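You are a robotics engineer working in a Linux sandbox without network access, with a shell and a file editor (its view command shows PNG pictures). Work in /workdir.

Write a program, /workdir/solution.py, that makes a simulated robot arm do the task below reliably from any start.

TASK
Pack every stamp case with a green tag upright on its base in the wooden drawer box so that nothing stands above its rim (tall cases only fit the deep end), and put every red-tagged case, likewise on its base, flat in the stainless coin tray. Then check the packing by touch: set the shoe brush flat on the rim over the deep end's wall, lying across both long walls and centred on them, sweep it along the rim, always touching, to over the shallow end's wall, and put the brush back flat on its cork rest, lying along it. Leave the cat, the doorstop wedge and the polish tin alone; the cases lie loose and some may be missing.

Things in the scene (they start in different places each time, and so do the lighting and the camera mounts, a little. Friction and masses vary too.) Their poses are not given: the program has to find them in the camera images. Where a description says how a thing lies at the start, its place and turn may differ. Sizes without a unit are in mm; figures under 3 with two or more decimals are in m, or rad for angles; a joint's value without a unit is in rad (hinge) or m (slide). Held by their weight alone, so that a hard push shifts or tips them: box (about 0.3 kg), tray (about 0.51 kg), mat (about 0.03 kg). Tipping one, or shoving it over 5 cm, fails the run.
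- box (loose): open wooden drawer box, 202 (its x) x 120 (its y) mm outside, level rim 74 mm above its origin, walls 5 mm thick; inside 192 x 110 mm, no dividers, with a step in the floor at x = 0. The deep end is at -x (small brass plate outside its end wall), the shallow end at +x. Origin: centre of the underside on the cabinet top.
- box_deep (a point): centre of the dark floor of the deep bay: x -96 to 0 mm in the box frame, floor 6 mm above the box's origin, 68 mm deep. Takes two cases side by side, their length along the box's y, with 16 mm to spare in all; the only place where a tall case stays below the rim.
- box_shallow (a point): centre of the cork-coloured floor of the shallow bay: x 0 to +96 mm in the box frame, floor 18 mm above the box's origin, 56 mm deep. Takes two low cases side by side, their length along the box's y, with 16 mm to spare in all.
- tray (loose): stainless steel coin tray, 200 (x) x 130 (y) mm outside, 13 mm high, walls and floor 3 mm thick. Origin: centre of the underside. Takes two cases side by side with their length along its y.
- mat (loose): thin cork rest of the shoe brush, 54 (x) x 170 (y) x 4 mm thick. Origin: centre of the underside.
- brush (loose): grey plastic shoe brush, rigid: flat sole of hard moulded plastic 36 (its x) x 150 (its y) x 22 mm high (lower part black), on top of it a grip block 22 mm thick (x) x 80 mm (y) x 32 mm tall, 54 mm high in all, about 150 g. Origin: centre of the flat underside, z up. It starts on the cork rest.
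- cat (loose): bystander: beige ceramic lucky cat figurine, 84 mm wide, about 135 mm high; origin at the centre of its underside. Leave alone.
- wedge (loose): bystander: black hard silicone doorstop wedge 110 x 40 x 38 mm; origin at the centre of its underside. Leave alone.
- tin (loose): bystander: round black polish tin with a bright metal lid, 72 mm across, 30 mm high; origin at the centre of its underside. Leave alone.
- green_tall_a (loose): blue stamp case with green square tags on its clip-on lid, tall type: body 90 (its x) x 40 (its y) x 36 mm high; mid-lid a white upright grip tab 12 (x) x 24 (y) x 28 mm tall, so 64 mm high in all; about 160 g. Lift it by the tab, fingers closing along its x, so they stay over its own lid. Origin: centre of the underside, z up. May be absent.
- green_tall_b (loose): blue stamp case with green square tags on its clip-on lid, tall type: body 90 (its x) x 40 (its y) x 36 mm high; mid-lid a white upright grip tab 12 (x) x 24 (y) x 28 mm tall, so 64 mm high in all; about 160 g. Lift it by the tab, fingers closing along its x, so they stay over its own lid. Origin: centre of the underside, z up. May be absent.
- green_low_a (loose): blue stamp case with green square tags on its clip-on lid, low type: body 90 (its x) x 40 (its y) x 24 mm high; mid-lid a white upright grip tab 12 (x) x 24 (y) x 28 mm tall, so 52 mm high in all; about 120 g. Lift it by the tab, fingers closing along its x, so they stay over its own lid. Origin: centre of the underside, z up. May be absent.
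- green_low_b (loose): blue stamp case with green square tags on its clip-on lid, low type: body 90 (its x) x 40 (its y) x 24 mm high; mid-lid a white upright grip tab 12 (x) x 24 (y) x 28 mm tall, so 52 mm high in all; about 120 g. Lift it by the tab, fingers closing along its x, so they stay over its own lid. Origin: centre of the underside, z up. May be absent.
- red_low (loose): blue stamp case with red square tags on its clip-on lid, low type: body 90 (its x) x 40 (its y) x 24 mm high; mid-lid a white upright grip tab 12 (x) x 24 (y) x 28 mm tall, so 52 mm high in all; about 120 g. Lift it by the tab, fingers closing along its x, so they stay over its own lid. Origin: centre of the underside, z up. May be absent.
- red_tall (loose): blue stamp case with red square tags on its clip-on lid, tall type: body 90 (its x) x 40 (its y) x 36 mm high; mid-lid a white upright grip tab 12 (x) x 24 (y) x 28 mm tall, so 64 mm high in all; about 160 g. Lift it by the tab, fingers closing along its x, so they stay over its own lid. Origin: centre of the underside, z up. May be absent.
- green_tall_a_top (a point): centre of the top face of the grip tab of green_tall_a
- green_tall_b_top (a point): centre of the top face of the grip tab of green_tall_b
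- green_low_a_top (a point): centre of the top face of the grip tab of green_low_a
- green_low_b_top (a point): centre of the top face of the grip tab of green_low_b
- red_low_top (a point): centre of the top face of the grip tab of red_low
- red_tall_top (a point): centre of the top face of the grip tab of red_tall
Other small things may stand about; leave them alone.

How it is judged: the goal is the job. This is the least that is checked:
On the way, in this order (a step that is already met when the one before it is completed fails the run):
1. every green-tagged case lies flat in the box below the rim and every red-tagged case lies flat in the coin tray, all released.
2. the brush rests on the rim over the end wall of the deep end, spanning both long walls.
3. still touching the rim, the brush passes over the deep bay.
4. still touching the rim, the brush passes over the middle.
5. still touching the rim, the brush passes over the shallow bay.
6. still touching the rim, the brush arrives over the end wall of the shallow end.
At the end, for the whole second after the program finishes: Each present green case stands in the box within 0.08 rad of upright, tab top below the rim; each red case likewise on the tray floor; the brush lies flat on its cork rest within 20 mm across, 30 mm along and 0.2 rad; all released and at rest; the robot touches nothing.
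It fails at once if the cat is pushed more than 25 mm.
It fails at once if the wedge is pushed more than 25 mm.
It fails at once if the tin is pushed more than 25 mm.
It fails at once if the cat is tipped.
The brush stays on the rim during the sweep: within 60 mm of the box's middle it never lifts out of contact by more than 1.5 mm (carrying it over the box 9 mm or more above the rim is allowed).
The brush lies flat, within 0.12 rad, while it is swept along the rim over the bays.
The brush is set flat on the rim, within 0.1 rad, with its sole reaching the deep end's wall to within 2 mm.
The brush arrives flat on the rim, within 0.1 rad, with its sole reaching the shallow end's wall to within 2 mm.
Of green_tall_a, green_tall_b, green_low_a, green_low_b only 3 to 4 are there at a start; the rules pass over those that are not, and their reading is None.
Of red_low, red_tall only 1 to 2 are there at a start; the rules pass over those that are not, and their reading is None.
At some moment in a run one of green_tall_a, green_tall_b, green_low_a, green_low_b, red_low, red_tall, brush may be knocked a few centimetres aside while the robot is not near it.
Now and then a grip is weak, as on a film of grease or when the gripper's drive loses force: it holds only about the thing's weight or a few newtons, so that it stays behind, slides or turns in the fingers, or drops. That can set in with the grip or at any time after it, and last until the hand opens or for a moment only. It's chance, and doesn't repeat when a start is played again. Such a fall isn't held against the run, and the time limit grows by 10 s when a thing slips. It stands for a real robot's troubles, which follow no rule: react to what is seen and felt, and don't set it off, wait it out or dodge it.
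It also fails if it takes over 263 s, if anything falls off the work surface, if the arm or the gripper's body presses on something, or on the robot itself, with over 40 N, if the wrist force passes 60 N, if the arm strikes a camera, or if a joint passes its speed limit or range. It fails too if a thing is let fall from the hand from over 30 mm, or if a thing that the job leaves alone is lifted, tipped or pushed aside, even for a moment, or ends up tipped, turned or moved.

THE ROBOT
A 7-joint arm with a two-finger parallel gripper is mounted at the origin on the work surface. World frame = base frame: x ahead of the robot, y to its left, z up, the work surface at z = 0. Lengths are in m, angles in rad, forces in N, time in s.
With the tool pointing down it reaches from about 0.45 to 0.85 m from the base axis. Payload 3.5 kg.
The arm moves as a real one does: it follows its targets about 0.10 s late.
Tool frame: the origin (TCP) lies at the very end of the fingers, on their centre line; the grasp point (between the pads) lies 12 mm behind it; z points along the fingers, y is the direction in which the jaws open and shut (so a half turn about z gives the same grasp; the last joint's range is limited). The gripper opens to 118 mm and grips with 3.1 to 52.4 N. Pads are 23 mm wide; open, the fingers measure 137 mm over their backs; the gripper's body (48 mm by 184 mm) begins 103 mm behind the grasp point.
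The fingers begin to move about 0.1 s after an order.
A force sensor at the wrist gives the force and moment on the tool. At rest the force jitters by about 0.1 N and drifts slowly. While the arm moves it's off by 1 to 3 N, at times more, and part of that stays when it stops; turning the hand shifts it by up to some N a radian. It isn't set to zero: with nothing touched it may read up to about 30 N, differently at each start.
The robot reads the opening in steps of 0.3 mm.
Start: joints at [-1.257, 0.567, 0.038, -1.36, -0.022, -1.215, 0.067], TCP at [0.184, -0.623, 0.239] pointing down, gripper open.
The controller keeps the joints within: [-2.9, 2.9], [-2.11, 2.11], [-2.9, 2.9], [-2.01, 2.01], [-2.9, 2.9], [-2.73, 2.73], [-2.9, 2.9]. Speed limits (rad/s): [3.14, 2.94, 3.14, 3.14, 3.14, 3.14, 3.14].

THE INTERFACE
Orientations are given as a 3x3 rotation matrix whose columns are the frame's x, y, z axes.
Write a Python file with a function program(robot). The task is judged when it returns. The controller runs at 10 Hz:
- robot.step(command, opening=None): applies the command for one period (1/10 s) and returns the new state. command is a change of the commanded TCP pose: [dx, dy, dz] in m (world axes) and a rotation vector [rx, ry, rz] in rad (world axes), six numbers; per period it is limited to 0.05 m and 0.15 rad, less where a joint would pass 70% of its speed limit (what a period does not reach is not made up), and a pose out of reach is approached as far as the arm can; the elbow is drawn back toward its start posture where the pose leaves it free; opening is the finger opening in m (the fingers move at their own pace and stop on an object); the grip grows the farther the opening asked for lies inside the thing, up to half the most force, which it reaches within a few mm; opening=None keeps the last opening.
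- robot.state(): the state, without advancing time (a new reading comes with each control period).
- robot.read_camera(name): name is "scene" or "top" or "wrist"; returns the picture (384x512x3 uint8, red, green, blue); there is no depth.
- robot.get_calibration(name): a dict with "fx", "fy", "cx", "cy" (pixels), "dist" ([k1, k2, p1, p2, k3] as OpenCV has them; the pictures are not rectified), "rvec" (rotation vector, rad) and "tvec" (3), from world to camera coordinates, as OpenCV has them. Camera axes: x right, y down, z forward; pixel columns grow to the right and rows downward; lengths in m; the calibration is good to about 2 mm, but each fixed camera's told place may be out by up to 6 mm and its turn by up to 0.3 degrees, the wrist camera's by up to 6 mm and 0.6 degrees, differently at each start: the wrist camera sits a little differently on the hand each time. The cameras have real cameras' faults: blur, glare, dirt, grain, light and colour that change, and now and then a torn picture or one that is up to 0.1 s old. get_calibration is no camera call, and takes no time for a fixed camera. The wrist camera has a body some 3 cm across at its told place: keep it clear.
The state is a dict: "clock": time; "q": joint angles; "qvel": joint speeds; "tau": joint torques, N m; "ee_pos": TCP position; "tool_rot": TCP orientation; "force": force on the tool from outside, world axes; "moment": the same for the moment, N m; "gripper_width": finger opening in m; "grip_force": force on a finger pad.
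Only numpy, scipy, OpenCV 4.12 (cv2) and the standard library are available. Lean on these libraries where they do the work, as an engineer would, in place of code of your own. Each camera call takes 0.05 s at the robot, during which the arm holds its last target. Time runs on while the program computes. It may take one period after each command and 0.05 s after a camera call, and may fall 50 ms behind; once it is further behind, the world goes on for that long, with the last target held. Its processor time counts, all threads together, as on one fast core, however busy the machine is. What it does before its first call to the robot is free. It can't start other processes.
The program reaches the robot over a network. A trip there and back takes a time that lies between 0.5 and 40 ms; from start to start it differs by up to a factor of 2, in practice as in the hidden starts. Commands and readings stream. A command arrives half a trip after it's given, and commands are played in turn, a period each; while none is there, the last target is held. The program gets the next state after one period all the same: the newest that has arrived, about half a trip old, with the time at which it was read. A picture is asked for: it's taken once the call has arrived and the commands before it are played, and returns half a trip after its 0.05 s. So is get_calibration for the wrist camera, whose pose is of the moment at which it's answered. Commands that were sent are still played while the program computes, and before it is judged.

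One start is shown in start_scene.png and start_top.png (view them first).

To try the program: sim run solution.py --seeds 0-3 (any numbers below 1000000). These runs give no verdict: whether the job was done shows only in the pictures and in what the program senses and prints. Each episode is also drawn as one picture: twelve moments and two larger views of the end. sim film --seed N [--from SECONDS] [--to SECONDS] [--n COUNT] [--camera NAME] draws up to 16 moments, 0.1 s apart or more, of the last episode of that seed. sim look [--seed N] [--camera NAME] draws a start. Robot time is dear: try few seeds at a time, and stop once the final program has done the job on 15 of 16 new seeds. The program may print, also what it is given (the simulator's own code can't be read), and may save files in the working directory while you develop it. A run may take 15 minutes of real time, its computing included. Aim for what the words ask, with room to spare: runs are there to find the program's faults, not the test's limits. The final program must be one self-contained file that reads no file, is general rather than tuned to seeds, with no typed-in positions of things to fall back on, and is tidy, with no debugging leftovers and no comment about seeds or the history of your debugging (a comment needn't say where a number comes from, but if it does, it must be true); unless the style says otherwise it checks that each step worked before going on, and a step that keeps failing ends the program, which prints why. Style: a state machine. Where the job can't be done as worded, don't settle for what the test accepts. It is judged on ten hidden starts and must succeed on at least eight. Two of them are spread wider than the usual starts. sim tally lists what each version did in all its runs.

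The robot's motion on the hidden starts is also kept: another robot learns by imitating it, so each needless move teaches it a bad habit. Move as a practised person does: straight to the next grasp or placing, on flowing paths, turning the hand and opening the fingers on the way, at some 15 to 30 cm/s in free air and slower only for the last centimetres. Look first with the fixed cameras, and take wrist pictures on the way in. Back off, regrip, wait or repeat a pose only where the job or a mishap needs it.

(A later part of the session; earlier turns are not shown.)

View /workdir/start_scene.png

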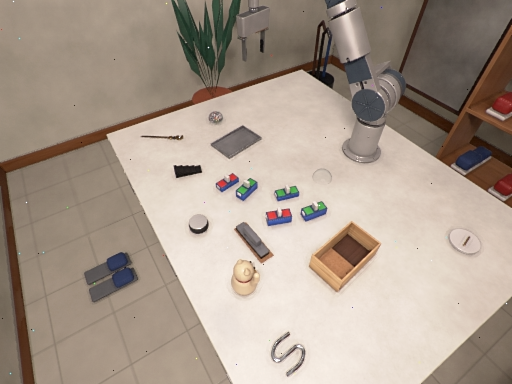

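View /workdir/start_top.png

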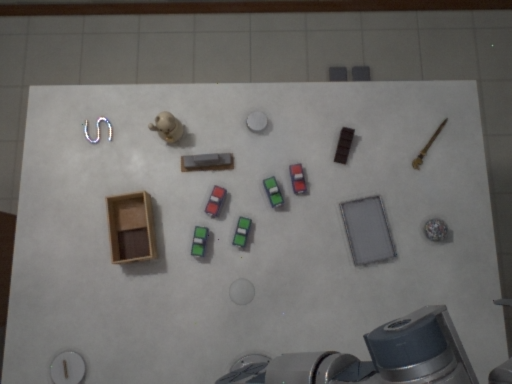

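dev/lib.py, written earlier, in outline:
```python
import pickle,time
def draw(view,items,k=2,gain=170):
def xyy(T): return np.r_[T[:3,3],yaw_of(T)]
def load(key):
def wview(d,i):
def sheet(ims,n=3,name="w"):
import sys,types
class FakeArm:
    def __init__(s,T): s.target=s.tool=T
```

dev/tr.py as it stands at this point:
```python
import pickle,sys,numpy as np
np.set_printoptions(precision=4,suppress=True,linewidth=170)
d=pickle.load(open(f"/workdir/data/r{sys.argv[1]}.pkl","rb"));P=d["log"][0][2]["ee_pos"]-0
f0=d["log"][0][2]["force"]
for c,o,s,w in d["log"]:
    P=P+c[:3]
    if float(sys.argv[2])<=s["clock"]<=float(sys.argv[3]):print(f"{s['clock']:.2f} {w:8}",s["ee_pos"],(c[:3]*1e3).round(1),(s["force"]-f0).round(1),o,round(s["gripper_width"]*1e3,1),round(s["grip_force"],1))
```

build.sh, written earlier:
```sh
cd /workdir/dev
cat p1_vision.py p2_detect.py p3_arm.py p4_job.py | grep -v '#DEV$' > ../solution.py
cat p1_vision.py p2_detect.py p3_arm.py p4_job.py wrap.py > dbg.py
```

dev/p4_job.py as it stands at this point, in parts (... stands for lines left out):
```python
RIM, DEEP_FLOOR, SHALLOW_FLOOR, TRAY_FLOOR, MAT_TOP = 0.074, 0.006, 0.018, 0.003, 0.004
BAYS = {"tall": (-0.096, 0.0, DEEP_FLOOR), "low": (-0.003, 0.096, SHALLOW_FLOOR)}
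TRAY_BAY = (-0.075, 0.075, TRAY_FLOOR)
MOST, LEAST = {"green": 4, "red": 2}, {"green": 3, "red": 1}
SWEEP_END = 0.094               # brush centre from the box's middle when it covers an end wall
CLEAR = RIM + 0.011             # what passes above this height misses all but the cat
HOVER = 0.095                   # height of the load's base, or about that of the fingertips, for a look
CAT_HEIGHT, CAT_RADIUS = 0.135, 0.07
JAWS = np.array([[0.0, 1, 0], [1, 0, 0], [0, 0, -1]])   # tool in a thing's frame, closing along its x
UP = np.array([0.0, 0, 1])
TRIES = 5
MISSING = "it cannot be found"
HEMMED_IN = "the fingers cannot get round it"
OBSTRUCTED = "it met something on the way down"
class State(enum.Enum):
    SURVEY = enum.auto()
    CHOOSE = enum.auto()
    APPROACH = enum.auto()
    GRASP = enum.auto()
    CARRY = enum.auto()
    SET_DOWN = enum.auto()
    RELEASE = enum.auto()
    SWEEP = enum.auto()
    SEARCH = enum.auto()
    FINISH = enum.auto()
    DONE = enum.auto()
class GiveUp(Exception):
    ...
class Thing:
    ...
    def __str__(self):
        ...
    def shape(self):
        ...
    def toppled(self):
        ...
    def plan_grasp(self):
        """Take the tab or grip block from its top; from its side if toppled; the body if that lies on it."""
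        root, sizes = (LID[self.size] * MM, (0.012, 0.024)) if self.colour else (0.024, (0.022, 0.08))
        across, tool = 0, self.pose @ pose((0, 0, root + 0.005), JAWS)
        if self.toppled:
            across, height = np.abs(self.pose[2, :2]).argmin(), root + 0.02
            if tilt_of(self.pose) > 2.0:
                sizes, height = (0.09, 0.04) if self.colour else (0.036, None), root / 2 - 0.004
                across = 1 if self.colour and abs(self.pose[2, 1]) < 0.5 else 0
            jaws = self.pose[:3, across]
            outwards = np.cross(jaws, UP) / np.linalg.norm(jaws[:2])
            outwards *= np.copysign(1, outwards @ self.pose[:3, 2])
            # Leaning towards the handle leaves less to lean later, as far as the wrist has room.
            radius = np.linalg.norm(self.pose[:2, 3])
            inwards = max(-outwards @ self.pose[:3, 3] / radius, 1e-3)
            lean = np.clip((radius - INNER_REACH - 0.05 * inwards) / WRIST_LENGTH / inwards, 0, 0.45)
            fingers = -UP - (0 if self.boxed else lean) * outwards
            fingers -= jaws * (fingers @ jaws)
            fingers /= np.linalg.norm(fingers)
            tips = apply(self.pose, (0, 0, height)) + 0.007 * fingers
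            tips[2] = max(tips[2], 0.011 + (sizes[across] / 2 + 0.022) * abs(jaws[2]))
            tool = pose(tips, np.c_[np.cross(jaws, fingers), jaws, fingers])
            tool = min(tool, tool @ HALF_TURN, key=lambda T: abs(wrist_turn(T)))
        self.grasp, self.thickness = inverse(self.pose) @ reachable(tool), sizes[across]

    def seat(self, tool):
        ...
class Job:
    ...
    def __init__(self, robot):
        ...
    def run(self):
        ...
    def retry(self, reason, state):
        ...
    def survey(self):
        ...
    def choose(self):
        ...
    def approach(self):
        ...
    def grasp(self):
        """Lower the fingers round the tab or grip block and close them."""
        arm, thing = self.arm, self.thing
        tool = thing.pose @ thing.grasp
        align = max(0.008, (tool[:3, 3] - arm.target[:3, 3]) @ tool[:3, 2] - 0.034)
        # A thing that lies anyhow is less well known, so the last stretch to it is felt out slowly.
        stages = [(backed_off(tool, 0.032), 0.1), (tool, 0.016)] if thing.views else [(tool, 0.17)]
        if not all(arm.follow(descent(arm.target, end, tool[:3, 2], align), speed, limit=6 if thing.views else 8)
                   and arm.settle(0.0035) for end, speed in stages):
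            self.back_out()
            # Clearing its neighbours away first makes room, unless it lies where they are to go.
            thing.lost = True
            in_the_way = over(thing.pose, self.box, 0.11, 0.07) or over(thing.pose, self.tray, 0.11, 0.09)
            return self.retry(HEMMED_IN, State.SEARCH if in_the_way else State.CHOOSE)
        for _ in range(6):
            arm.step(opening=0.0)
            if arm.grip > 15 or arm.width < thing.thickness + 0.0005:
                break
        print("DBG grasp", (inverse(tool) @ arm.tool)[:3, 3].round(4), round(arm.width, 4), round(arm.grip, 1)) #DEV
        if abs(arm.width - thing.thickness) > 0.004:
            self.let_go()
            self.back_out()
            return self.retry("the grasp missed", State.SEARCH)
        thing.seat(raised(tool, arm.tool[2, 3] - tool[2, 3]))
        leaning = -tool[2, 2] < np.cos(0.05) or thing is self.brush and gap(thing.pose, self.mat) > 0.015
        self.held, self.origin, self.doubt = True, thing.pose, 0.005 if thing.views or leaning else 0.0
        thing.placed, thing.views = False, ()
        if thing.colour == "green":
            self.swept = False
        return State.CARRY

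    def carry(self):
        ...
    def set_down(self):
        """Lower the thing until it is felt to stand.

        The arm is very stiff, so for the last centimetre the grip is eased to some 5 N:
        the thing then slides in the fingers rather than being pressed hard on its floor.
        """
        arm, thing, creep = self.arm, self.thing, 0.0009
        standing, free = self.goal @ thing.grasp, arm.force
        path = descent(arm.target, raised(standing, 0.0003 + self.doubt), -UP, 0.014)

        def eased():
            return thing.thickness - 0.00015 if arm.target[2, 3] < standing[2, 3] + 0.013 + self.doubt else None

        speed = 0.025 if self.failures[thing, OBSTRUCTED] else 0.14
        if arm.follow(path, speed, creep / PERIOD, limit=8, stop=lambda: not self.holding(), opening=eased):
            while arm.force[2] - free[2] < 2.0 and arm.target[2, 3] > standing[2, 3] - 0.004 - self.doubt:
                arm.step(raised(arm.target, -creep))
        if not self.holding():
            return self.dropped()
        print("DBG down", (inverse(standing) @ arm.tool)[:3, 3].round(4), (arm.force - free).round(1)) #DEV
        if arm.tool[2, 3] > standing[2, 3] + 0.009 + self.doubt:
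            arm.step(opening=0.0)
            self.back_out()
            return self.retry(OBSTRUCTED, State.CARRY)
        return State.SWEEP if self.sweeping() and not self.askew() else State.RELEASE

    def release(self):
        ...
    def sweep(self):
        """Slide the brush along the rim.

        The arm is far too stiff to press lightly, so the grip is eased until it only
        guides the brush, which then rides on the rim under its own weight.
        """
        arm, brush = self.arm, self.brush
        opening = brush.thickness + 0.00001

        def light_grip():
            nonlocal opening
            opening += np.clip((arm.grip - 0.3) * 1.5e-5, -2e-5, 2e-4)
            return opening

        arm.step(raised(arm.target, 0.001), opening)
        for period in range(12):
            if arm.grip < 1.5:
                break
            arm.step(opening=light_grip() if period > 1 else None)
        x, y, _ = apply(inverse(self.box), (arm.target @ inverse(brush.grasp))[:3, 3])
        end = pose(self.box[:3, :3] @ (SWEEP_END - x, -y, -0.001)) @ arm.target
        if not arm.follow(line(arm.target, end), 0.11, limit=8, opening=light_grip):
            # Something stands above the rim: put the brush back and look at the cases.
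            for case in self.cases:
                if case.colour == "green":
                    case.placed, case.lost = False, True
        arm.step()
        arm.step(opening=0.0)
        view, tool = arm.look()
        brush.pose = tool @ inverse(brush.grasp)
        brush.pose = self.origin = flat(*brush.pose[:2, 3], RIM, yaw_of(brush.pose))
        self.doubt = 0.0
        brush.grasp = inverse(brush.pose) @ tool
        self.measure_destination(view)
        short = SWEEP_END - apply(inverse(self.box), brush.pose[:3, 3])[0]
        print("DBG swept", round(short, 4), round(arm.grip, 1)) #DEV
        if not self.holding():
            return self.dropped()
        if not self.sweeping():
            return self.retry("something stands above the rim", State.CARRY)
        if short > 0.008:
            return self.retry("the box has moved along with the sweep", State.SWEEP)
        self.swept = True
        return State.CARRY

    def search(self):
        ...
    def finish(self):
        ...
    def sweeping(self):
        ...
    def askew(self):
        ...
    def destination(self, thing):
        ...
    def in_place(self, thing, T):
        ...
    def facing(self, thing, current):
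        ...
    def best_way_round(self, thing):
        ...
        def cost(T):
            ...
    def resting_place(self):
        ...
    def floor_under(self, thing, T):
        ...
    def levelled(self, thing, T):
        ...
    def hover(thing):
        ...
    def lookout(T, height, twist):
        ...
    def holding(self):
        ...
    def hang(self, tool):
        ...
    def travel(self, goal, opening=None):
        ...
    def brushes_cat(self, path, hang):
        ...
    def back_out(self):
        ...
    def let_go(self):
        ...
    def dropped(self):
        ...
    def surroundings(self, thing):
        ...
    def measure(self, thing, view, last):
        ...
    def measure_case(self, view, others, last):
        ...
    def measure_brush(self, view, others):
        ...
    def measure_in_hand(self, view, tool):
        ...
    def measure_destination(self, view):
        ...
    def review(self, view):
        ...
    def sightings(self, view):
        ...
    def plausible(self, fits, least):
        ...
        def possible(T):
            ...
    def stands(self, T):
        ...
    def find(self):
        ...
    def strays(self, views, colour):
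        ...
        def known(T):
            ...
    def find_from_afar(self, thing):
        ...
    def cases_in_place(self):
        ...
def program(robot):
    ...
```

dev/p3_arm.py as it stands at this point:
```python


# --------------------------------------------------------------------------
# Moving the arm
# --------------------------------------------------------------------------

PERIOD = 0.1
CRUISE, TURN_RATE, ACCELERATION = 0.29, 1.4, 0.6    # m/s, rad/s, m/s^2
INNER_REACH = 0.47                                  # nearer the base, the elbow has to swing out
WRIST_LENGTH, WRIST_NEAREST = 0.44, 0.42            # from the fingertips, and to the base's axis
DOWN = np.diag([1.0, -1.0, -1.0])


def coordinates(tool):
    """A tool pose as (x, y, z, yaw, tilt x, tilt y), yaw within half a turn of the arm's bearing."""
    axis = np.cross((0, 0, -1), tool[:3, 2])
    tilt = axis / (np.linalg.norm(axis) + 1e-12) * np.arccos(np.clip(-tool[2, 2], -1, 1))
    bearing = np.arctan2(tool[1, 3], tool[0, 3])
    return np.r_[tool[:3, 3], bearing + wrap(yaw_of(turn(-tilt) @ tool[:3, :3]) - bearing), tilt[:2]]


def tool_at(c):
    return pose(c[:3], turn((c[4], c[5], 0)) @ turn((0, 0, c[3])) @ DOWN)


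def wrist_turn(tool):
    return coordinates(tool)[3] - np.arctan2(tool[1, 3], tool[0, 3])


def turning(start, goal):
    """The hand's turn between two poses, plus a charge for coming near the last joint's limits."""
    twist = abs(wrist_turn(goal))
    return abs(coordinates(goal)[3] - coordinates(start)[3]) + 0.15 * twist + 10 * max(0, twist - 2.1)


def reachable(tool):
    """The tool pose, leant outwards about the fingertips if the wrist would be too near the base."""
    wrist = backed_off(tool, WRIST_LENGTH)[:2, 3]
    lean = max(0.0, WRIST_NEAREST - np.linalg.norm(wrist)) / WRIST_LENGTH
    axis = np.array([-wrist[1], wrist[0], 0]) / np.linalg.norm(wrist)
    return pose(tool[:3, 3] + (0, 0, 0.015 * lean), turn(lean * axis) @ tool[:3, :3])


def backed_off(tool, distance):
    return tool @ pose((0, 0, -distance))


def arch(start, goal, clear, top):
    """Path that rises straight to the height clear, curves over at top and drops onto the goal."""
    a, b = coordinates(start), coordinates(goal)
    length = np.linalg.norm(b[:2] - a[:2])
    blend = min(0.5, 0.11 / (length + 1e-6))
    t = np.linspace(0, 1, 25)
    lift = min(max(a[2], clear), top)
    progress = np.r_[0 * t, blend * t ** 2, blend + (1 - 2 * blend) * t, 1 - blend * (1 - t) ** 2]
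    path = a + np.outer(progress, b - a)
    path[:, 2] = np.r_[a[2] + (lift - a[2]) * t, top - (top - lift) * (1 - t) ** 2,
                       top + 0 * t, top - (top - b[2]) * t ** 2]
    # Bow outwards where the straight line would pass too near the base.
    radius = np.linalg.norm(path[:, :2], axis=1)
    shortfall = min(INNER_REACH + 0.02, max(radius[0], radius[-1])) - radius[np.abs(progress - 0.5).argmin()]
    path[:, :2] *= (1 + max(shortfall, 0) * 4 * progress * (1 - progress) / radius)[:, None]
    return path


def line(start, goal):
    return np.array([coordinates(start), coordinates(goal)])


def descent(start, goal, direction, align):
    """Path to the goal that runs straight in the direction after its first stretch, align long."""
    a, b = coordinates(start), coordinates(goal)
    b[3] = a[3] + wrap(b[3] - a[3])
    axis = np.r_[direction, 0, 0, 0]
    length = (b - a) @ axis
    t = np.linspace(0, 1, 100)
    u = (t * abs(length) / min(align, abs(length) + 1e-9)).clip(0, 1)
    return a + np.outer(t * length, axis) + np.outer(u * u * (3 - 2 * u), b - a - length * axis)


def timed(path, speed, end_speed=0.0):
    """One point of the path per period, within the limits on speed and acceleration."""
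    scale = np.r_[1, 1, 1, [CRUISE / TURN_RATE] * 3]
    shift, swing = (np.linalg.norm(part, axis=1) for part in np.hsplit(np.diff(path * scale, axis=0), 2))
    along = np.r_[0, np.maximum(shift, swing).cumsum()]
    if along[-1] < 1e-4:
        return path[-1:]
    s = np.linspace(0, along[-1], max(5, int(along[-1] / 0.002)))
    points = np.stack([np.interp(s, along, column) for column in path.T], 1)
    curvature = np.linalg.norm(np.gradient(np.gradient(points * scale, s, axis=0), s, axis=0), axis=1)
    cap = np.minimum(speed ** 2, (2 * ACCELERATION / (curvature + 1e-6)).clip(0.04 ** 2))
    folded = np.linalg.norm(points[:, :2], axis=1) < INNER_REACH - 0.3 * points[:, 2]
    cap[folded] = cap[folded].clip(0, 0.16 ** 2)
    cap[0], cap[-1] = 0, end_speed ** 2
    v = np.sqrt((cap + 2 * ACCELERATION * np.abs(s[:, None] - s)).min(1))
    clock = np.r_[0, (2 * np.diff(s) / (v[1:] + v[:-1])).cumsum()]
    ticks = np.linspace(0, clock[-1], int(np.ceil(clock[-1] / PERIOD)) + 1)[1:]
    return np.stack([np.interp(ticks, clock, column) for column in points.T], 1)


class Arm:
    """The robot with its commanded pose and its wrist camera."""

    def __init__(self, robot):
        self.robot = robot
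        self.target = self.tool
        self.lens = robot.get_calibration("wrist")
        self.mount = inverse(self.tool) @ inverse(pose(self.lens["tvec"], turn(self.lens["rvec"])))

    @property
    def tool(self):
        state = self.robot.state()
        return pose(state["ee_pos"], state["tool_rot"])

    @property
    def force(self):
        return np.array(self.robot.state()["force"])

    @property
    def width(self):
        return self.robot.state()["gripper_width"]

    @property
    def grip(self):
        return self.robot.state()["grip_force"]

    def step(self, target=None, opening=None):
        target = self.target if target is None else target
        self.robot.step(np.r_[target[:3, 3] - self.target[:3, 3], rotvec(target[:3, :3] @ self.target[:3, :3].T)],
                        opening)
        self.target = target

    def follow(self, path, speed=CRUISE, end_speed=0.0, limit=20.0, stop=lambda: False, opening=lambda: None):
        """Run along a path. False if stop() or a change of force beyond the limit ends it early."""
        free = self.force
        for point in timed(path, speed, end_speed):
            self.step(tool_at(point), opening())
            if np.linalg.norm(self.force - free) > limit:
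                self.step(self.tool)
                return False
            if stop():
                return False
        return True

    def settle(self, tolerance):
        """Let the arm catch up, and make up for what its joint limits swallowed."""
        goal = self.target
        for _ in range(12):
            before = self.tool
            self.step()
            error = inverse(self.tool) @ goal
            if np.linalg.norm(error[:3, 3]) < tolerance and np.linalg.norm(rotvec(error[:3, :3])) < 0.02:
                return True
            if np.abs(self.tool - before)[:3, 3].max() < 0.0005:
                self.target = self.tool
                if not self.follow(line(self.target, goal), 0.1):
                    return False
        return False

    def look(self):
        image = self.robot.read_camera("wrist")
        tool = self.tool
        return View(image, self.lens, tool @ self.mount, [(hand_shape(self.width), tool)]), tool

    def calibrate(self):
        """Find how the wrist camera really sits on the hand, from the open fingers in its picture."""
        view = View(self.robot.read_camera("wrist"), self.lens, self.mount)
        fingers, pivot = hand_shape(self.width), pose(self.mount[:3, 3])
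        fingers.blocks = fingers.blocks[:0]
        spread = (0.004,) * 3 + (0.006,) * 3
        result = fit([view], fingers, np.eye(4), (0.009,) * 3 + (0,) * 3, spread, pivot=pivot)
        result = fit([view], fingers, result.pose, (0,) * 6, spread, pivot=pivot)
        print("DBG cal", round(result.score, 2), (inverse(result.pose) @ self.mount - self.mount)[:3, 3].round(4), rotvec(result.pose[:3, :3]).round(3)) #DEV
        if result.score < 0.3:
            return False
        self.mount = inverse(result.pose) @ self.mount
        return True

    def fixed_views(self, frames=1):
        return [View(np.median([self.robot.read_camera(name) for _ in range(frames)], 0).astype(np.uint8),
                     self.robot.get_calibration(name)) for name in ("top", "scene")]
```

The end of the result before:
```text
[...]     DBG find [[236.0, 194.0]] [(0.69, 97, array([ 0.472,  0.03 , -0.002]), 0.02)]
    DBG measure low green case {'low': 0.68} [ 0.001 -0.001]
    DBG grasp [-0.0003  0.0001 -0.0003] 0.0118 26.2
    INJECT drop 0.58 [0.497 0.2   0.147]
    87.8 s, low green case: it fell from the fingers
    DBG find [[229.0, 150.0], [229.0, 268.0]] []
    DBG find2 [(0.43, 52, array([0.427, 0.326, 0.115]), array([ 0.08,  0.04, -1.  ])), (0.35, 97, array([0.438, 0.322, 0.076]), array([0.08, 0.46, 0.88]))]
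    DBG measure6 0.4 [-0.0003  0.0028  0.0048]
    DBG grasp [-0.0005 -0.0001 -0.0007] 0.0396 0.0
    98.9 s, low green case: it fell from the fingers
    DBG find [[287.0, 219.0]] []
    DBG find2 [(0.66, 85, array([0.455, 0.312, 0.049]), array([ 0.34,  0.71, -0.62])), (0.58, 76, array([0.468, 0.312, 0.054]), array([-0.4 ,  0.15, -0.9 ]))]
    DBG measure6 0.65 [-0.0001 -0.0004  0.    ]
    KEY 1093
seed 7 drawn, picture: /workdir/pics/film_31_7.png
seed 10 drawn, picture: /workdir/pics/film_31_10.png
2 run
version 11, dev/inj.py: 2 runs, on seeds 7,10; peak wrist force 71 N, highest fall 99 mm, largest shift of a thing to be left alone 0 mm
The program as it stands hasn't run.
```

```bash
cd /workdir/dev; python3 - <<'E'
s=open("p4_job.py").read()
s=s.replace('''        # A thing that lies anyhow is less well known, so the last stretch to it is felt out slowly.
        stages = [(backed_off(tool, 0.032), 0.1), (tool, 0.016)] if thing.views else [(tool, 0.17)]
''','''        # Round a thing that lies anyhow the fingers may meet something, so they feel their way.
        feel = max(0.032, RIM + 0.008 - tool[2, 3])
        stages = [(backed_off(tool, feel), 0.1), (tool, 0.016)] if thing.views else [(tool, 0.17)]
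''')
s=s.replace("standing, free = self.goal @ thing.grasp, arm.force","standing, free = reachable(self.goal @ thing.grasp, 0.405), arm.force")
s=s.replace("reachable(tool), sizes","reachable(tool, 0.42), sizes")
s=s.replace('''        end = pose(self.box[:3, :3] @ (SWEEP_END - x, -y, -0.001)) @ arm.target
''','''        end = pose(arm.target[:3, 3] + self.box[:3, :3] @ (SWEEP_END - x, -y, -0.001), (self.goal @ brush.grasp)[:3, :3])
''')
open("p4_job.py","w").write(s)
s=open("p3_arm.py").read()
s=s.replace("def reachable(tool):","def reachable(tool, nearest):").replace("if the wrist would be too near the base.","if the wrist would be nearer the base than this.").replace("WRIST_NEAREST - np","nearest - np")
s=s.replace("WRIST_LENGTH, WRIST_NEAREST = 0.44, 0.42            # from the fingertips, and to the base's axis","WRIST_LENGTH = 0.44                                 # from the fingertips to the wrist joint")
open("p3_arm.py","w").write(s)
E
sh build.sh; cat > summ.py <<'E'
import sys,re
from lib import *
txt=open(sys.argv[1]).read()
for blk in re.split(r"(?m)^(?=seed \d+: )",txt):
    if "KEY" not in blk: continue
    L=blk.splitlines();print(L[0],L[1].split("):")[1]);key=re.search(r"KEY (\d+)",blk)[1]
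    for l in L[2:]:
        if not l.strip().startswith(("DBG","printed","seed")) and "run" not in l or "SLIPPED" in l or "find" in l or "survey" in l: print(l[:230])
    g=lambda n:[float(x) for x in re.findall(r"DBG %s ([\d.]+)"%n,blk)]
    print("    min scores",{n:min(g(n),default=None) for n in("cal","hand","box","tray","mat","release")},"brush",re.findall(r"DBG brush \[\(([\d.]+)",blk),"lead",[round(float(b)-float(a),2) for a,b in re.findall(r"'low': ([\d.]+), 'tall': ([\d.]+)",blk)])
    rel=np.array([[float(x) for x in m.split()] for m in re.findall(r"DBG release [\d.]+ \[([^\]]*)\]",blk)])
    d=load(key);dips=[(round(s["clock"],1),round(s["grip_force"])) for c,o,s,w in d["log"] if w=="CARRY" and s["grip_force"]<22]
    if len(rel):print("    max place err",np.abs(rel).max(0),"swept",re.findall(r"DBG swept (\S+)",blk),"dips",dips[:14])
E
cd ..; sim run dev/dbg.py --seeds 11-18 > logs/c.txt; cd dev; python3 summ.py ../logs/c.txt; sim tally | tail -2
```

```text
seed 11: ran (64.11 s, 0.92 s of it while the program computed)  {'wrist_N': 10.28, 'joint_speed': 0.52}
    DBG survey [0.52, 0.39, 0.39, 0.66] [('tall', 0.5), ('tall', 0.48), ('low', 0.47), ('low', 0.41), ('low', 0.48), ('tall', 0.46)]
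    Done
    KEY 5309
    min scores {'cal': 0.75, 'hand': 0.54, 'box': 0.43, 'tray': 0.5, 'mat': 0.51, 'release': 0.48} brush ['0.52', '0.54'] lead [0.08, -0.17, -0.15, 0.13, 0.1, -0.16]
    max place err [0.0006 0.0019 0.0006] swept ['-0.0015'] dips [(53.2, 18)]
seed 12: ran (61.07 s, 0.76 s of it while the program computed)  {'wrist_N': 14.37, 'joint_speed': 0.54}
    DBG survey [0.54, 0.48, 0.44, 0.84] [('tall', 0.52), ('tall', 0.52), ('low', 0.49), ('tall', 0.49), ('tall', 0.53), ('low', 0.52)]
    25.7 s, low green case: it has moved
    Done
    KEY 9300
    min scores {'cal': 0.71, 'hand': 0.53, 'box': 0.48, 'tray': 0.5, 'mat': 0.56, 'release': 0.58} brush ['0.55', '0.56'] lead [0.14, 0.11, 0.15, -0.13, -0.21, -0.21]
    max place err [0.0012 0.0013 0.0007] swept ['-0.0002'] dips []
seed 13: ran (62.99 s, 0.84 s of it while the program computed)  {'wrist_N': 15.29, 'joint_speed': 0.67}
    DBG survey [0.51, 0.52, 0.43, 0.73] [('tall', 0.56), ('low', 0.55), ('low', 0.53), ('tall', 0.53), ('low', 0.54), ('tall', 0.53)]
    Done
    KEY 8203
    min scores {'cal': 0.66, 'hand': 0.53, 'box': 0.43, 'tray': 0.5, 'mat': 0.55, 'release': 0.58} brush ['0.57', '0.58'] lead [-0.17, -0.21, 0.1, 0.09, 0.15, -0.19]
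    max place err [0.003  0.0028 0.0005] swept ['-0.0017'] dips []
seed 14: ran (56.27 s, 0.82 s of it while the program computed)  {'wrist_N': 11.27, 'joint_speed': 0.53}
    DBG survey [0.53, 0.52, 0.5, 0.88] [('tall', 0.58), ('tall', 0.57), ('tall', 0.56), ('tall', 0.54), ('tall', 0.5)]
    Done
    KEY 1250
    min scores {'cal': 0.71, 'hand': 0.51, 'box': 0.47, 'tray': 0.53, 'mat': 0.45, 'release': 0.61} brush ['0.6', '0.61'] lead [-0.2, 0.11, 0.1, 0.11, -0.2]
    max place err [0.001  0.0009 0.0006] swept ['-0.001'] dips []
seed 15: ran (53.22 s, 0.79 s of it while the program computed)  {'wrist_N': 10.57, 'joint_speed': 0.5}
    DBG survey [0.54, 0.52, 0.44, 0.91] [('low', 0.57), ('tall', 0.56), ('low', 0.55), ('tall', 0.54), ('tall', 0.53)]
    Done
    KEY 6755
    min scores {'cal': 0.71, 'hand': 0.52, 'box': 0.46, 'tray': 0.5, 'mat': 0.55, 'release': 0.44} brush ['0.55', '0.58'] lead [-0.18, -0.18, 0.11, 0.08, 0.1]
    max place err [0.0006 0.0006 0.001 ] swept ['0.0005'] dips []
seed 16: ran (82.03 s, 24.42 s of it while the program computed)  {'wrist_N': 11.17, 'joint_speed': 0.53}
    DBG survey [0.49, 0.5, 0.36, 0.28] [('low', 0.5), ('tall', 0.48), ('low', 0.47), ('tall', 0.44), ('low', 0.49)]
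    43.1 s, brush: it is not where it was
    DBG find [[27.0, 245.0], [87.0, 57.0], [238.0, 210.0]] []
    DBG find2 []
    50.4 s, brush: it cannot be found
    DBG find [[397.0, 287.0], [394.0, 301.0], [241.0, 189.0]] []
    55.6 s, brush: it cannot be found
    DBG find [[68.0, 269.0], [83.0, 257.0], [241.0, 188.0]] []
    DBG find2 []
    64.5 s, brush: it cannot be found
    DBG find [[223.0, 296.0], [67.0, 172.0], [243.0, 173.0]] []
    DBG find2 []
    74.6 s, brush: it cannot be found
    DBG find [[105.0, 238.0], [82.0, 220.0], [244.0, 171.0]] []
    GIVEUP brush: it cannot be found (5 times)
    KEY 5761
    min scores {'cal': 0.67, 'hand': 0.64, 'box': 0.51, 'tray': 0.47, 'mat': None, 'release': 0.54} brush ['0.13', '0.1'] lead [-0.18, 0.16, 0.11, -0.18, -0.17]
    max place err [0.0006 0.001  0.0008] swept [] dips []
seed 17: ran (51.05 s, 0.71 s of it while the program computed)  {'wrist_N': 12.62, 'joint_speed': 0.66}
    DBG survey [0.51, 0.54, 0.48, 0.85] [('tall', 0.57), ('low', 0.57), ('tall', 0.56), ('low', 0.54), ('low', 0.54)]
    Done
    KEY 8870
    min scores {'cal': 0.74, 'hand': 0.51, 'box': 0.36, 'tray': 0.47, 'mat': 0.53, 'release': 0.41} brush ['0.62', '0.64'] lead [-0.19, -0.16, 0.08, -0.2, 0.04]
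    max place err [0.0009 0.0013 0.0009] swept ['-0.0008'] dips []
seed 18: stopped at 45.74 s: the force at the wrist passed 60 N (45.74 s, 0.58 s of it while the program computed)  {'wrist_N': 60.81, 'joint_speed': 0.54}
    DBG survey [0.51, 0.54, 0.38, 0.59] [('low', 0.58), ('tall', 0.57), ('tall', 0.56), ('low', 0.56), ('tall', 0.55), ('low', 0.54)]
    KEY 0075
    min scores {'cal': 0.57, 'hand': 0.61, 'box': 0.42, 'tray': 0.43, 'mat': None, 'release': 0.47} brush [] lead [-0.17, 0.13, -0.18, 0.14, 0.13, -0.19]
    max place err [0.0006 0.001  0.0004] swept [] dips []
version 12, dev/dbg.py: 8 runs, on seeds 11-18; peak wrist force 61 N, highest fall 0 mm, largest shift of a thing to be left alone 0 mm
The program as it stands hasn't run.
```

```bash
cd /workdir/dev; grep -A60 "^seed 18:" ../logs/c.txt | tail -14 | cut -c1-200; python3 tr.py 0075 43.5 46; python3 - <<'E'
from lib import *
o=[]
d=load("5761");W=[i for i,p in enumerate(d["pics"]) if p[0]=="wrist" and p[2]["clock"]>42]
for i in W[:1]+W[3:5]: o.append(d["pics"][i][1][...,::-1])
o+=[d["pics"][0][1][...,::-1],d["pics"][3][1][...,::-1],[p for p in d["pics"] if p[0]=="scene"][-1][1][...,::-1]]
v=wview(d,W[0]);o.append((np.dstack([tint(v.image,"grey")]*3)*255).astype(np.uint8))
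d=load("0075");o+=[p[1][...,::-1] for p in d["pics"] if p[0]=="wrist"][-2:]
sheet(o,3)
E
ls ../pics | grep _18
```

View /workdir/pics/w.png

```text
    DBG measure low green case {'low': 0.66, 'tall': 0.47} [0.0034 0.0023]
    DBG grasp [-0.0001  0.0004  0.0003] 0.0118 26.2
    DBG hand 0.63 [ 0.0002 -0.0007] 0.63 [-0.0008  0.0002 -0.0002] 0.01 
    DBG box 0.46 [-0.0003 -0.0009 -0.0008] -0.001
    KEY 0075
seed 11 drawn, picture: /workdir/pics/film_39_11.png
seed 12 drawn, picture: /workdir/pics/film_39_12.png
seed 13 drawn, picture: /workdir/pics/film_39_13.png
seed 14 drawn, picture: /workdir/pics/film_39_14.png
seed 15 drawn, picture: /workdir/pics/film_39_15.png
seed 16 drawn, picture: /workdir/pics/film_39_16.png
seed 17 drawn, picture: /workdir/pics/film_39_17.png
seed 18 drawn, picture: /workdir/pics/film_39_18.png
8 run
43.50 CARRY    [ 0.6029 -0.1068  0.1464] [-13.1 -25.4   0. ] [-0.1 -1.5 -1.8] None 11.8 26.2
43.60 CARRY    [ 0.5899 -0.1322  0.1463] [-13.1 -25.4   0. ] [-0.  -1.  -1.7] None 11.8 26.2
43.70 CARRY    [ 0.5769 -0.1577  0.1464] [-13.1 -25.4   0. ] [-0.3 -0.5 -1.2] None 11.8 26.2
43.80 CARRY    [ 0.5639 -0.1832  0.1463] [-13.1 -25.4   0. ] [ 0.3 -1.1 -1.7] None 11.8 26.2
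43.90 CARRY    [ 0.5509 -0.2086  0.1463] [-13.1 -25.4   0. ] [ 0.1 -0.9 -1. ] None 11.8 26.2
44.00 CARRY    [ 0.5379 -0.2341  0.1463] [-13.1 -25.4   0. ] [ 0.7 -1.1 -0.9] None 11.8 26.2
44.10 CARRY    [ 0.5248 -0.2596  0.1464] [-13.1 -25.4   0. ] [ 0.7 -1.  -0.3] None 11.8 26.2
44.20 CARRY    [ 0.5112 -0.2853  0.1464] [-13.1 -25.4  -0.1] [ 0.2 -0.2 -1. ] None 11.8 26.2
44.30 CARRY    [ 0.4963 -0.3104  0.1464] [-13.1 -25.4  -0.9] [-0.2 -0.2 -2.2] None 11.8 26.2
44.40 CARRY    [ 0.4818 -0.3358  0.1467] [-11.9 -23.2  -2.1] [ 0.2 -1.1 -1.6] None 11.8 26.2
44.50 CARRY    [ 0.4694 -0.3603  0.1455] [ -9.2 -17.8  -3.4] [-0.1 -2.4 -0.6] None 11.8 26.2
44.60 CARRY    [ 0.4587 -0.3793  0.1422] [ -6.3 -12.1  -4.8] [ 0.2 -1.9 -1.6] None 11.8 26.2
44.70 CARRY    [ 0.4509 -0.3914  0.1375] [-2.8 -5.5 -5.8] [-0.4 -1.9 -0.7] None 11.8 26.2
44.80 CARRY    [ 0.4487 -0.3988  0.1311] [-0.3 -0.6 -2.9] [ 0.7 -1.8 -1.4] None 11.8 26.2
44.90 CARRY    [ 0.449  -0.4005  0.1261] [0. 0. 0.] [ 0.2 -1.  -1.5] None 11.8 26.2
45.08 SET_DOWN [ 0.4497 -0.401   0.1247] [ 0.  -0.1 -2.8] [-0.  -0.6 -1. ] None 11.8 26.2
45.18 SET_DOWN [ 0.4509 -0.4019  0.123 ] [ 0.3 -0.6 -8.2] [ 0.3 -0.9 -0.5] None 11.8 26.2
45.28 SET_DOWN [ 0.4536 -0.4041  0.1171] [  0.1  -0.1 -12.9] [ 0.1 -0.8 -0.7] None 11.8 26.2
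45.38 SET_DOWN [ 0.4544 -0.4047  0.105 ] [  0.    0.  -13.4] [ 1.  -1.4 -0.3] None 11.8 26.2
45.48 SET_DOWN [ 0.4527 -0.4034  0.0899] [  0.    0.  -13.4] [ 0.2 -0.9 -1.5] None 11.8 26.2
45.58 SET_DOWN [ 0.4519 -0.4029  0.0758] [  0.    0.  -13.2] [ 0.1 -0.6 -1.4] None 11.8 26.2
45.68 SET_DOWN [ 0.4495 -0.4025  0.0643] [ 0.   0.  -9.1] [-10.7   5.1  31.4] None 11.8 26.2
film_18_2.png
film_18_3.png
film_39_18.png
```

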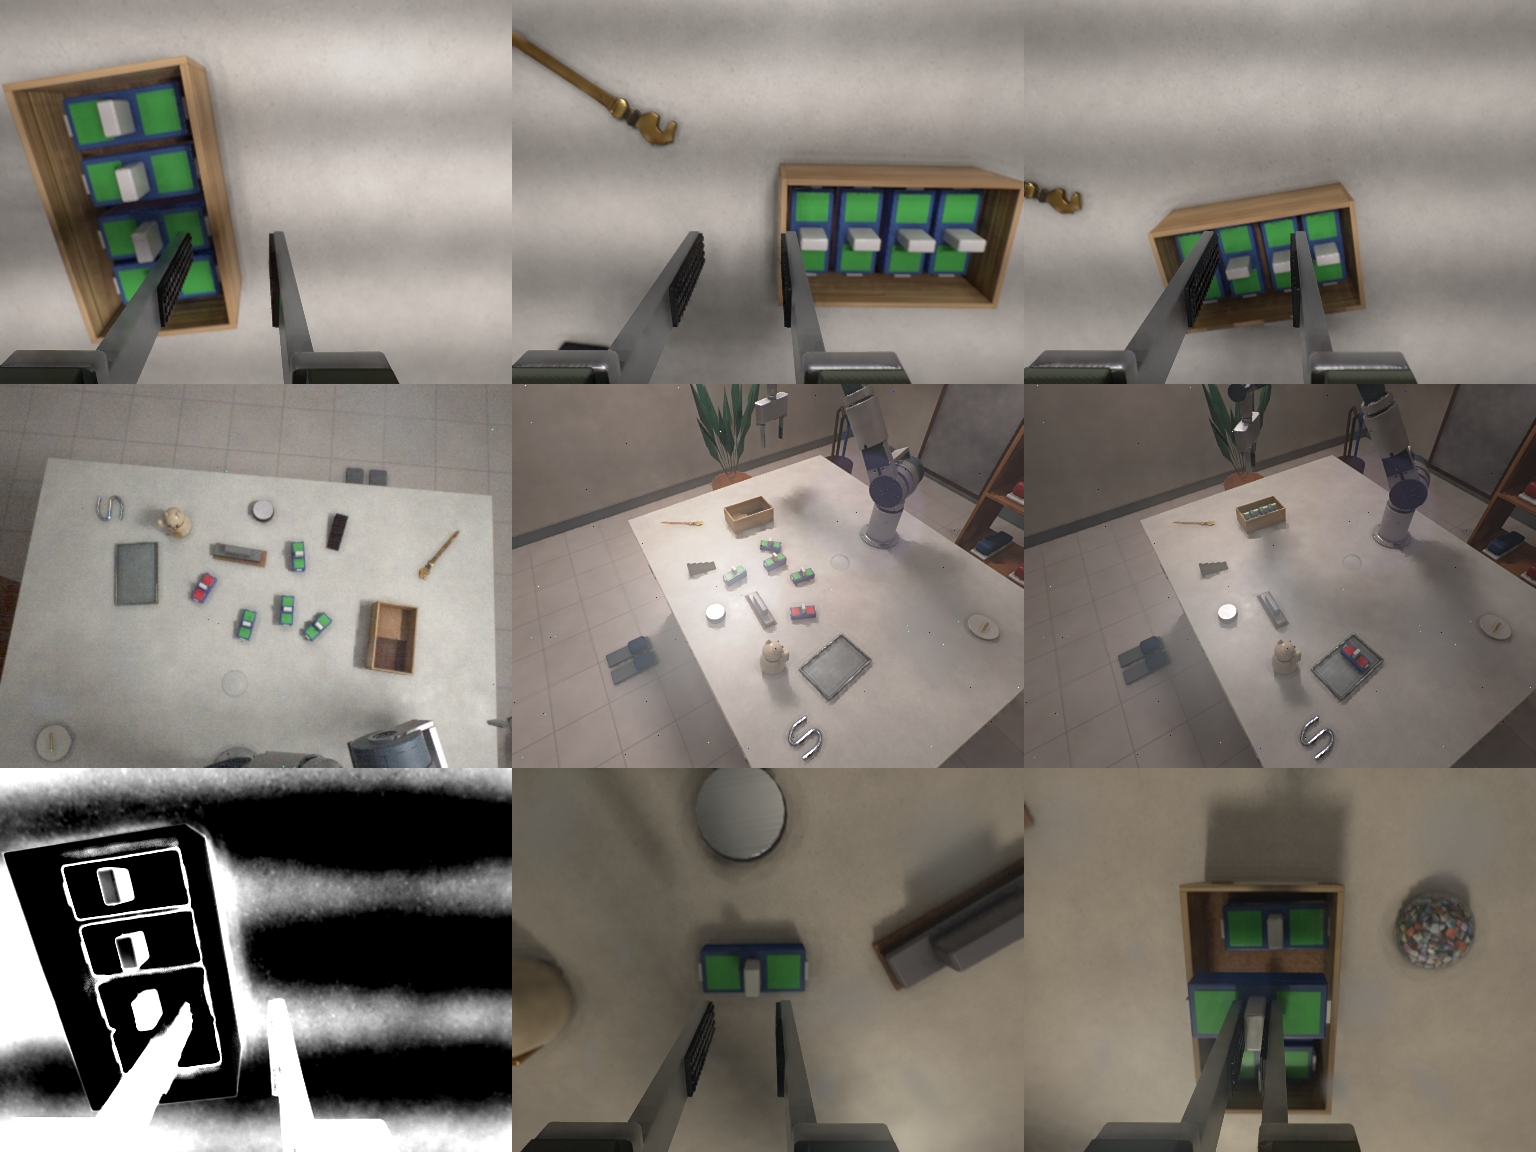

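```bash
cd /workdir/dev; grep -A60 "^seed 18:" ../logs/c.txt | grep -E "box|release|measure" | cut -c1-150; python3 - <<'E'
from lib import *
d=load("0075");n,i,t,s=d["snaps"][-1];B=s["box"];print(n,xyy(B))
for th in s["things"]:
    if th["colour"]=="green":print(th["size"],th["placed"],xyy(inverse(B)@th["pose"]))
g=s["things"][s["i"]]["grasp"]
for c,o,st,w in d["log"][-9:]:print(xyy(inverse(B)@pose(st["ee_pos"],st["tool_rot"])@inverse(g)),st["tool_rot"][:,2].round(3),st["moment"].round(2),st["q"].round(2))
i=len(d["pics"])-1;v=wview(d,i);o=[(Thing(**t).shape,t["pose"]) for t in s["things"]]
for k,th in enumerate(s["things"]):
    if th["colour"]=="green" and th["placed"]:
        f=fit([v],o[k][0],th["pose"],sliding(.015,.1),others=[(BOX,B)]+o[:k]+o[k+1:]);print("refit",th["size"],xyy(inverse(B)@f.pose),f.score,f.seen)
cv2.imwrite("../pics/w.png",draw(v,o+[(BOX,B)],4,200)[350:1450,600:1400])
# lateral tracking error on every descent into the box, all runs
import glob
for f in sorted(glob.glob("../data/r*.pkl")):
    d=load(f[-8:-4]);out=[]
    for k,(n,i,t,s) in enumerate(d["snaps"][:-1]):
        th=s["things"][s["i"]] if s["i"] is not None else None
        if n=="SET_DOWN" and th["colour"]=="green":
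            P=np.array([st["ee_pos"] for c,o,st,w in d["log"] if t<st["clock"]<=d["snaps"][k+1][2]]);e=(P-P[-1])@s["box"][:3,:3]
            m=(e[:,2]>.012)&(e[:,2]<.07)
            if m.any():out.append((round(e[m,0].min()*1e3,1),round(e[m,0].max()*1e3,1)))
    print(f[-8:-4],out)
E
```

View /workdir/pics/w.png

```text
    DBG measure low green case {'low': 0.67, 'tall': 0.5} [0.0007 0.0069]
    DBG box 0.42 [-0.0002 -0.0121 -0.0008] 0.007
    DBG release 0.54 [-0.0001  0.     -0.0004] [-0.    -0.001 -0.006]
    DBG measure tall green case {'low': 0.55, 'tall': 0.68} [0.0008 0.0063]
    DBG box 0.57 [-0.0018 -0.0003 -0.001 ] -0.044
    DBG release 0.47 [ 0.0006  0.0005 -0.0003] [ 0.003 -0.004 -0.001]
    DBG measure low red case {'low': 0.66, 'tall': 0.48} [ 0.0077 -0.0019]
    DBG release 0.58 [ 0.0004  0.0003 -0.0001] [ 0.001 -0.    -0.003]
    DBG measure tall red case {'low': 0.54, 'tall': 0.68} [ 0.002  -0.0064]
    DBG release 0.58 [ 0.0003  0.0004 -0.    ] [ 0.003 -0.002  0.   ]
    DBG measure tall green case {'low': 0.54, 'tall': 0.67} [0.0032 0.0033]
    DBG box 0.55 [ 0.0003 -0.0006 -0.0006] -0.002
    DBG release 0.51 [ 0.0005  0.001  -0.0004] [ 0.008 -0.002 -0.003]
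    DBG measure low green case {'low': 0.66, 'tall': 0.47} [0.0034 0.0023]
    DBG box 0.46 [-0.0003 -0.0009 -0.0008] -0.001
SET_DOWN [ 0.4264 -0.397   0.     -0.1987]
low True [ 0.0715  0.0051  0.0176 -1.53  ]
tall True [-0.0701  0.0006  0.0057 -1.5686]
tall True [-0.0239  0.0004  0.0056 -1.5724]
low False [ 0.0225  0.0008  0.0961 -1.5707]
[ 0.0215  0.0025  0.1024 -1.5752] [ 0.     0.001 -1.   ] [-0.06  0.06  0.49] [-0.67  0.59 -0.   -1.63  0.   -0.92 -0.47]
[ 0.0221  0.0009  0.0975 -1.5719] [-0.     0.001 -1.   ] [-0.    0.03  0.5 ] [-0.67  0.6  -0.   -1.63  0.   -0.91 -0.48]
[ 0.0229  0.0005  0.096  -1.5703] [ 0.001  0.    -1.   ] [0.02 0.05 0.48] [-0.67  0.6  -0.   -1.63  0.   -0.91 -0.48]
[ 0.0243 -0.0002  0.0943 -1.5701] [ 0.003 -0.002 -1.   ] [0.03 0.06 0.49] [-0.67  0.6  -0.   -1.63  0.   -0.9  -0.48]
[ 0.0275 -0.0018  0.0884 -1.5699] [ 0.007 -0.005 -1.   ] [0.03 0.06 0.48] [-0.67  0.61 -0.   -1.63  0.   -0.89 -0.48]
[ 0.0285 -0.0024  0.0764 -1.5695] [ 0.007 -0.005 -1.   ] [-0.01  0.02  0.49] [-0.67  0.63 -0.   -1.64  0.   -0.86 -0.48]
[ 0.0264 -0.0013  0.0613 -1.5689] [ 0.003 -0.002 -1.   ] [0.03 0.05 0.49] [-0.67  0.65 -0.   -1.65  0.   -0.84 -0.48]
[ 0.0255 -0.0009  0.0471 -1.5684] [ 0.002 -0.001 -1.   ] [0.01 0.03 0.48] [-0.67  0.67 -0.   -1.66  0.   -0.81 -0.48]
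[ 0.0228 -0.001   0.0357 -1.5691] [-0.004  0.002 -1.   ] [1.3  1.98 0.55] [-0.67  0.68 -0.   -1.67  0.   -0.79 -0.48]
refit low [ 0.0639 -0.0096  0.0177 -1.5441] 0.5817758064243373 99.2
refit tall [-0.0695 -0.0011  0.0057 -1.566 ] 0.47101681089151515 37.3
refit tall [-0.0239  0.0004  0.0056 -1.5724] 0.0 0.0
0075 [(-0.1, 3.6), (0.8, 1.2), (-0.6, 0.5)]
0423 [(-0.2, 1.0), (0.6, 4.2), (1.9, 2.1), (-0.2, 0.4)]
1093 [(-0.9, 1.4), (0.0, 2.0), (-0.9, 1.0), (0.5, 0.8), (0.4, 1.3)]
1250 [(0.3, 0.7), (-0.1, 1.0), (0.8, 3.5)]
2482 [(-0.6, 0.0), (0.4, 2.1), (0.0, 0.8), (-0.6, 1.2)]
3688 [(0.0, 2.1), (0.0, 1.8), (0.2, 1.8)]
4178 [(-0.2, 0.4), (0.1, 1.9), (0.2, 0.4), (0.2, 3.1)]
4477 [(-2.1, 2.2), (-0.3, 1.7), (1.3, 2.5), (-0.3, 0.6), (0.1, 0.9)]
5309 [(-0.2, 1.7), (0.0, 1.3), (-0.1, 0.5), (0.1, 1.2)]
5761 [(0.3, 2.8), (-0.6, 0.3), (0.1, 0.2), (0.8, 2.2)]
5846 [(0.3, 0.8), (0.3, 1.1), (0.2, 1.9), (-0.1, 0.8)]
6755 [(-0.3, 0.7), (-0.0, 0.4), (-0.4, 0.1), (0.1, 0.3)]
8203 [(0.1, 3.5), (0.5, 1.3), (0.8, 1.6), (0.8, 2.3)]
8561 [(0.8, 3.8), (0.2, 1.8), (0.5, 3.5), (0.3, 3.4)]
8870 [(-1.2, -0.9), (-0.2, 1.2), (0.3, 1.4), (-1.2, -0.2)]
9300 [(-0.2, 0.1), (-0.6, 1.4), (-0.1, 2.4), (0.4, 2.2)]
9459 [(-2.1, 0.6), (1.0, 1.9), (-0.9, 0.1), (-0.2, 2.9)]
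```

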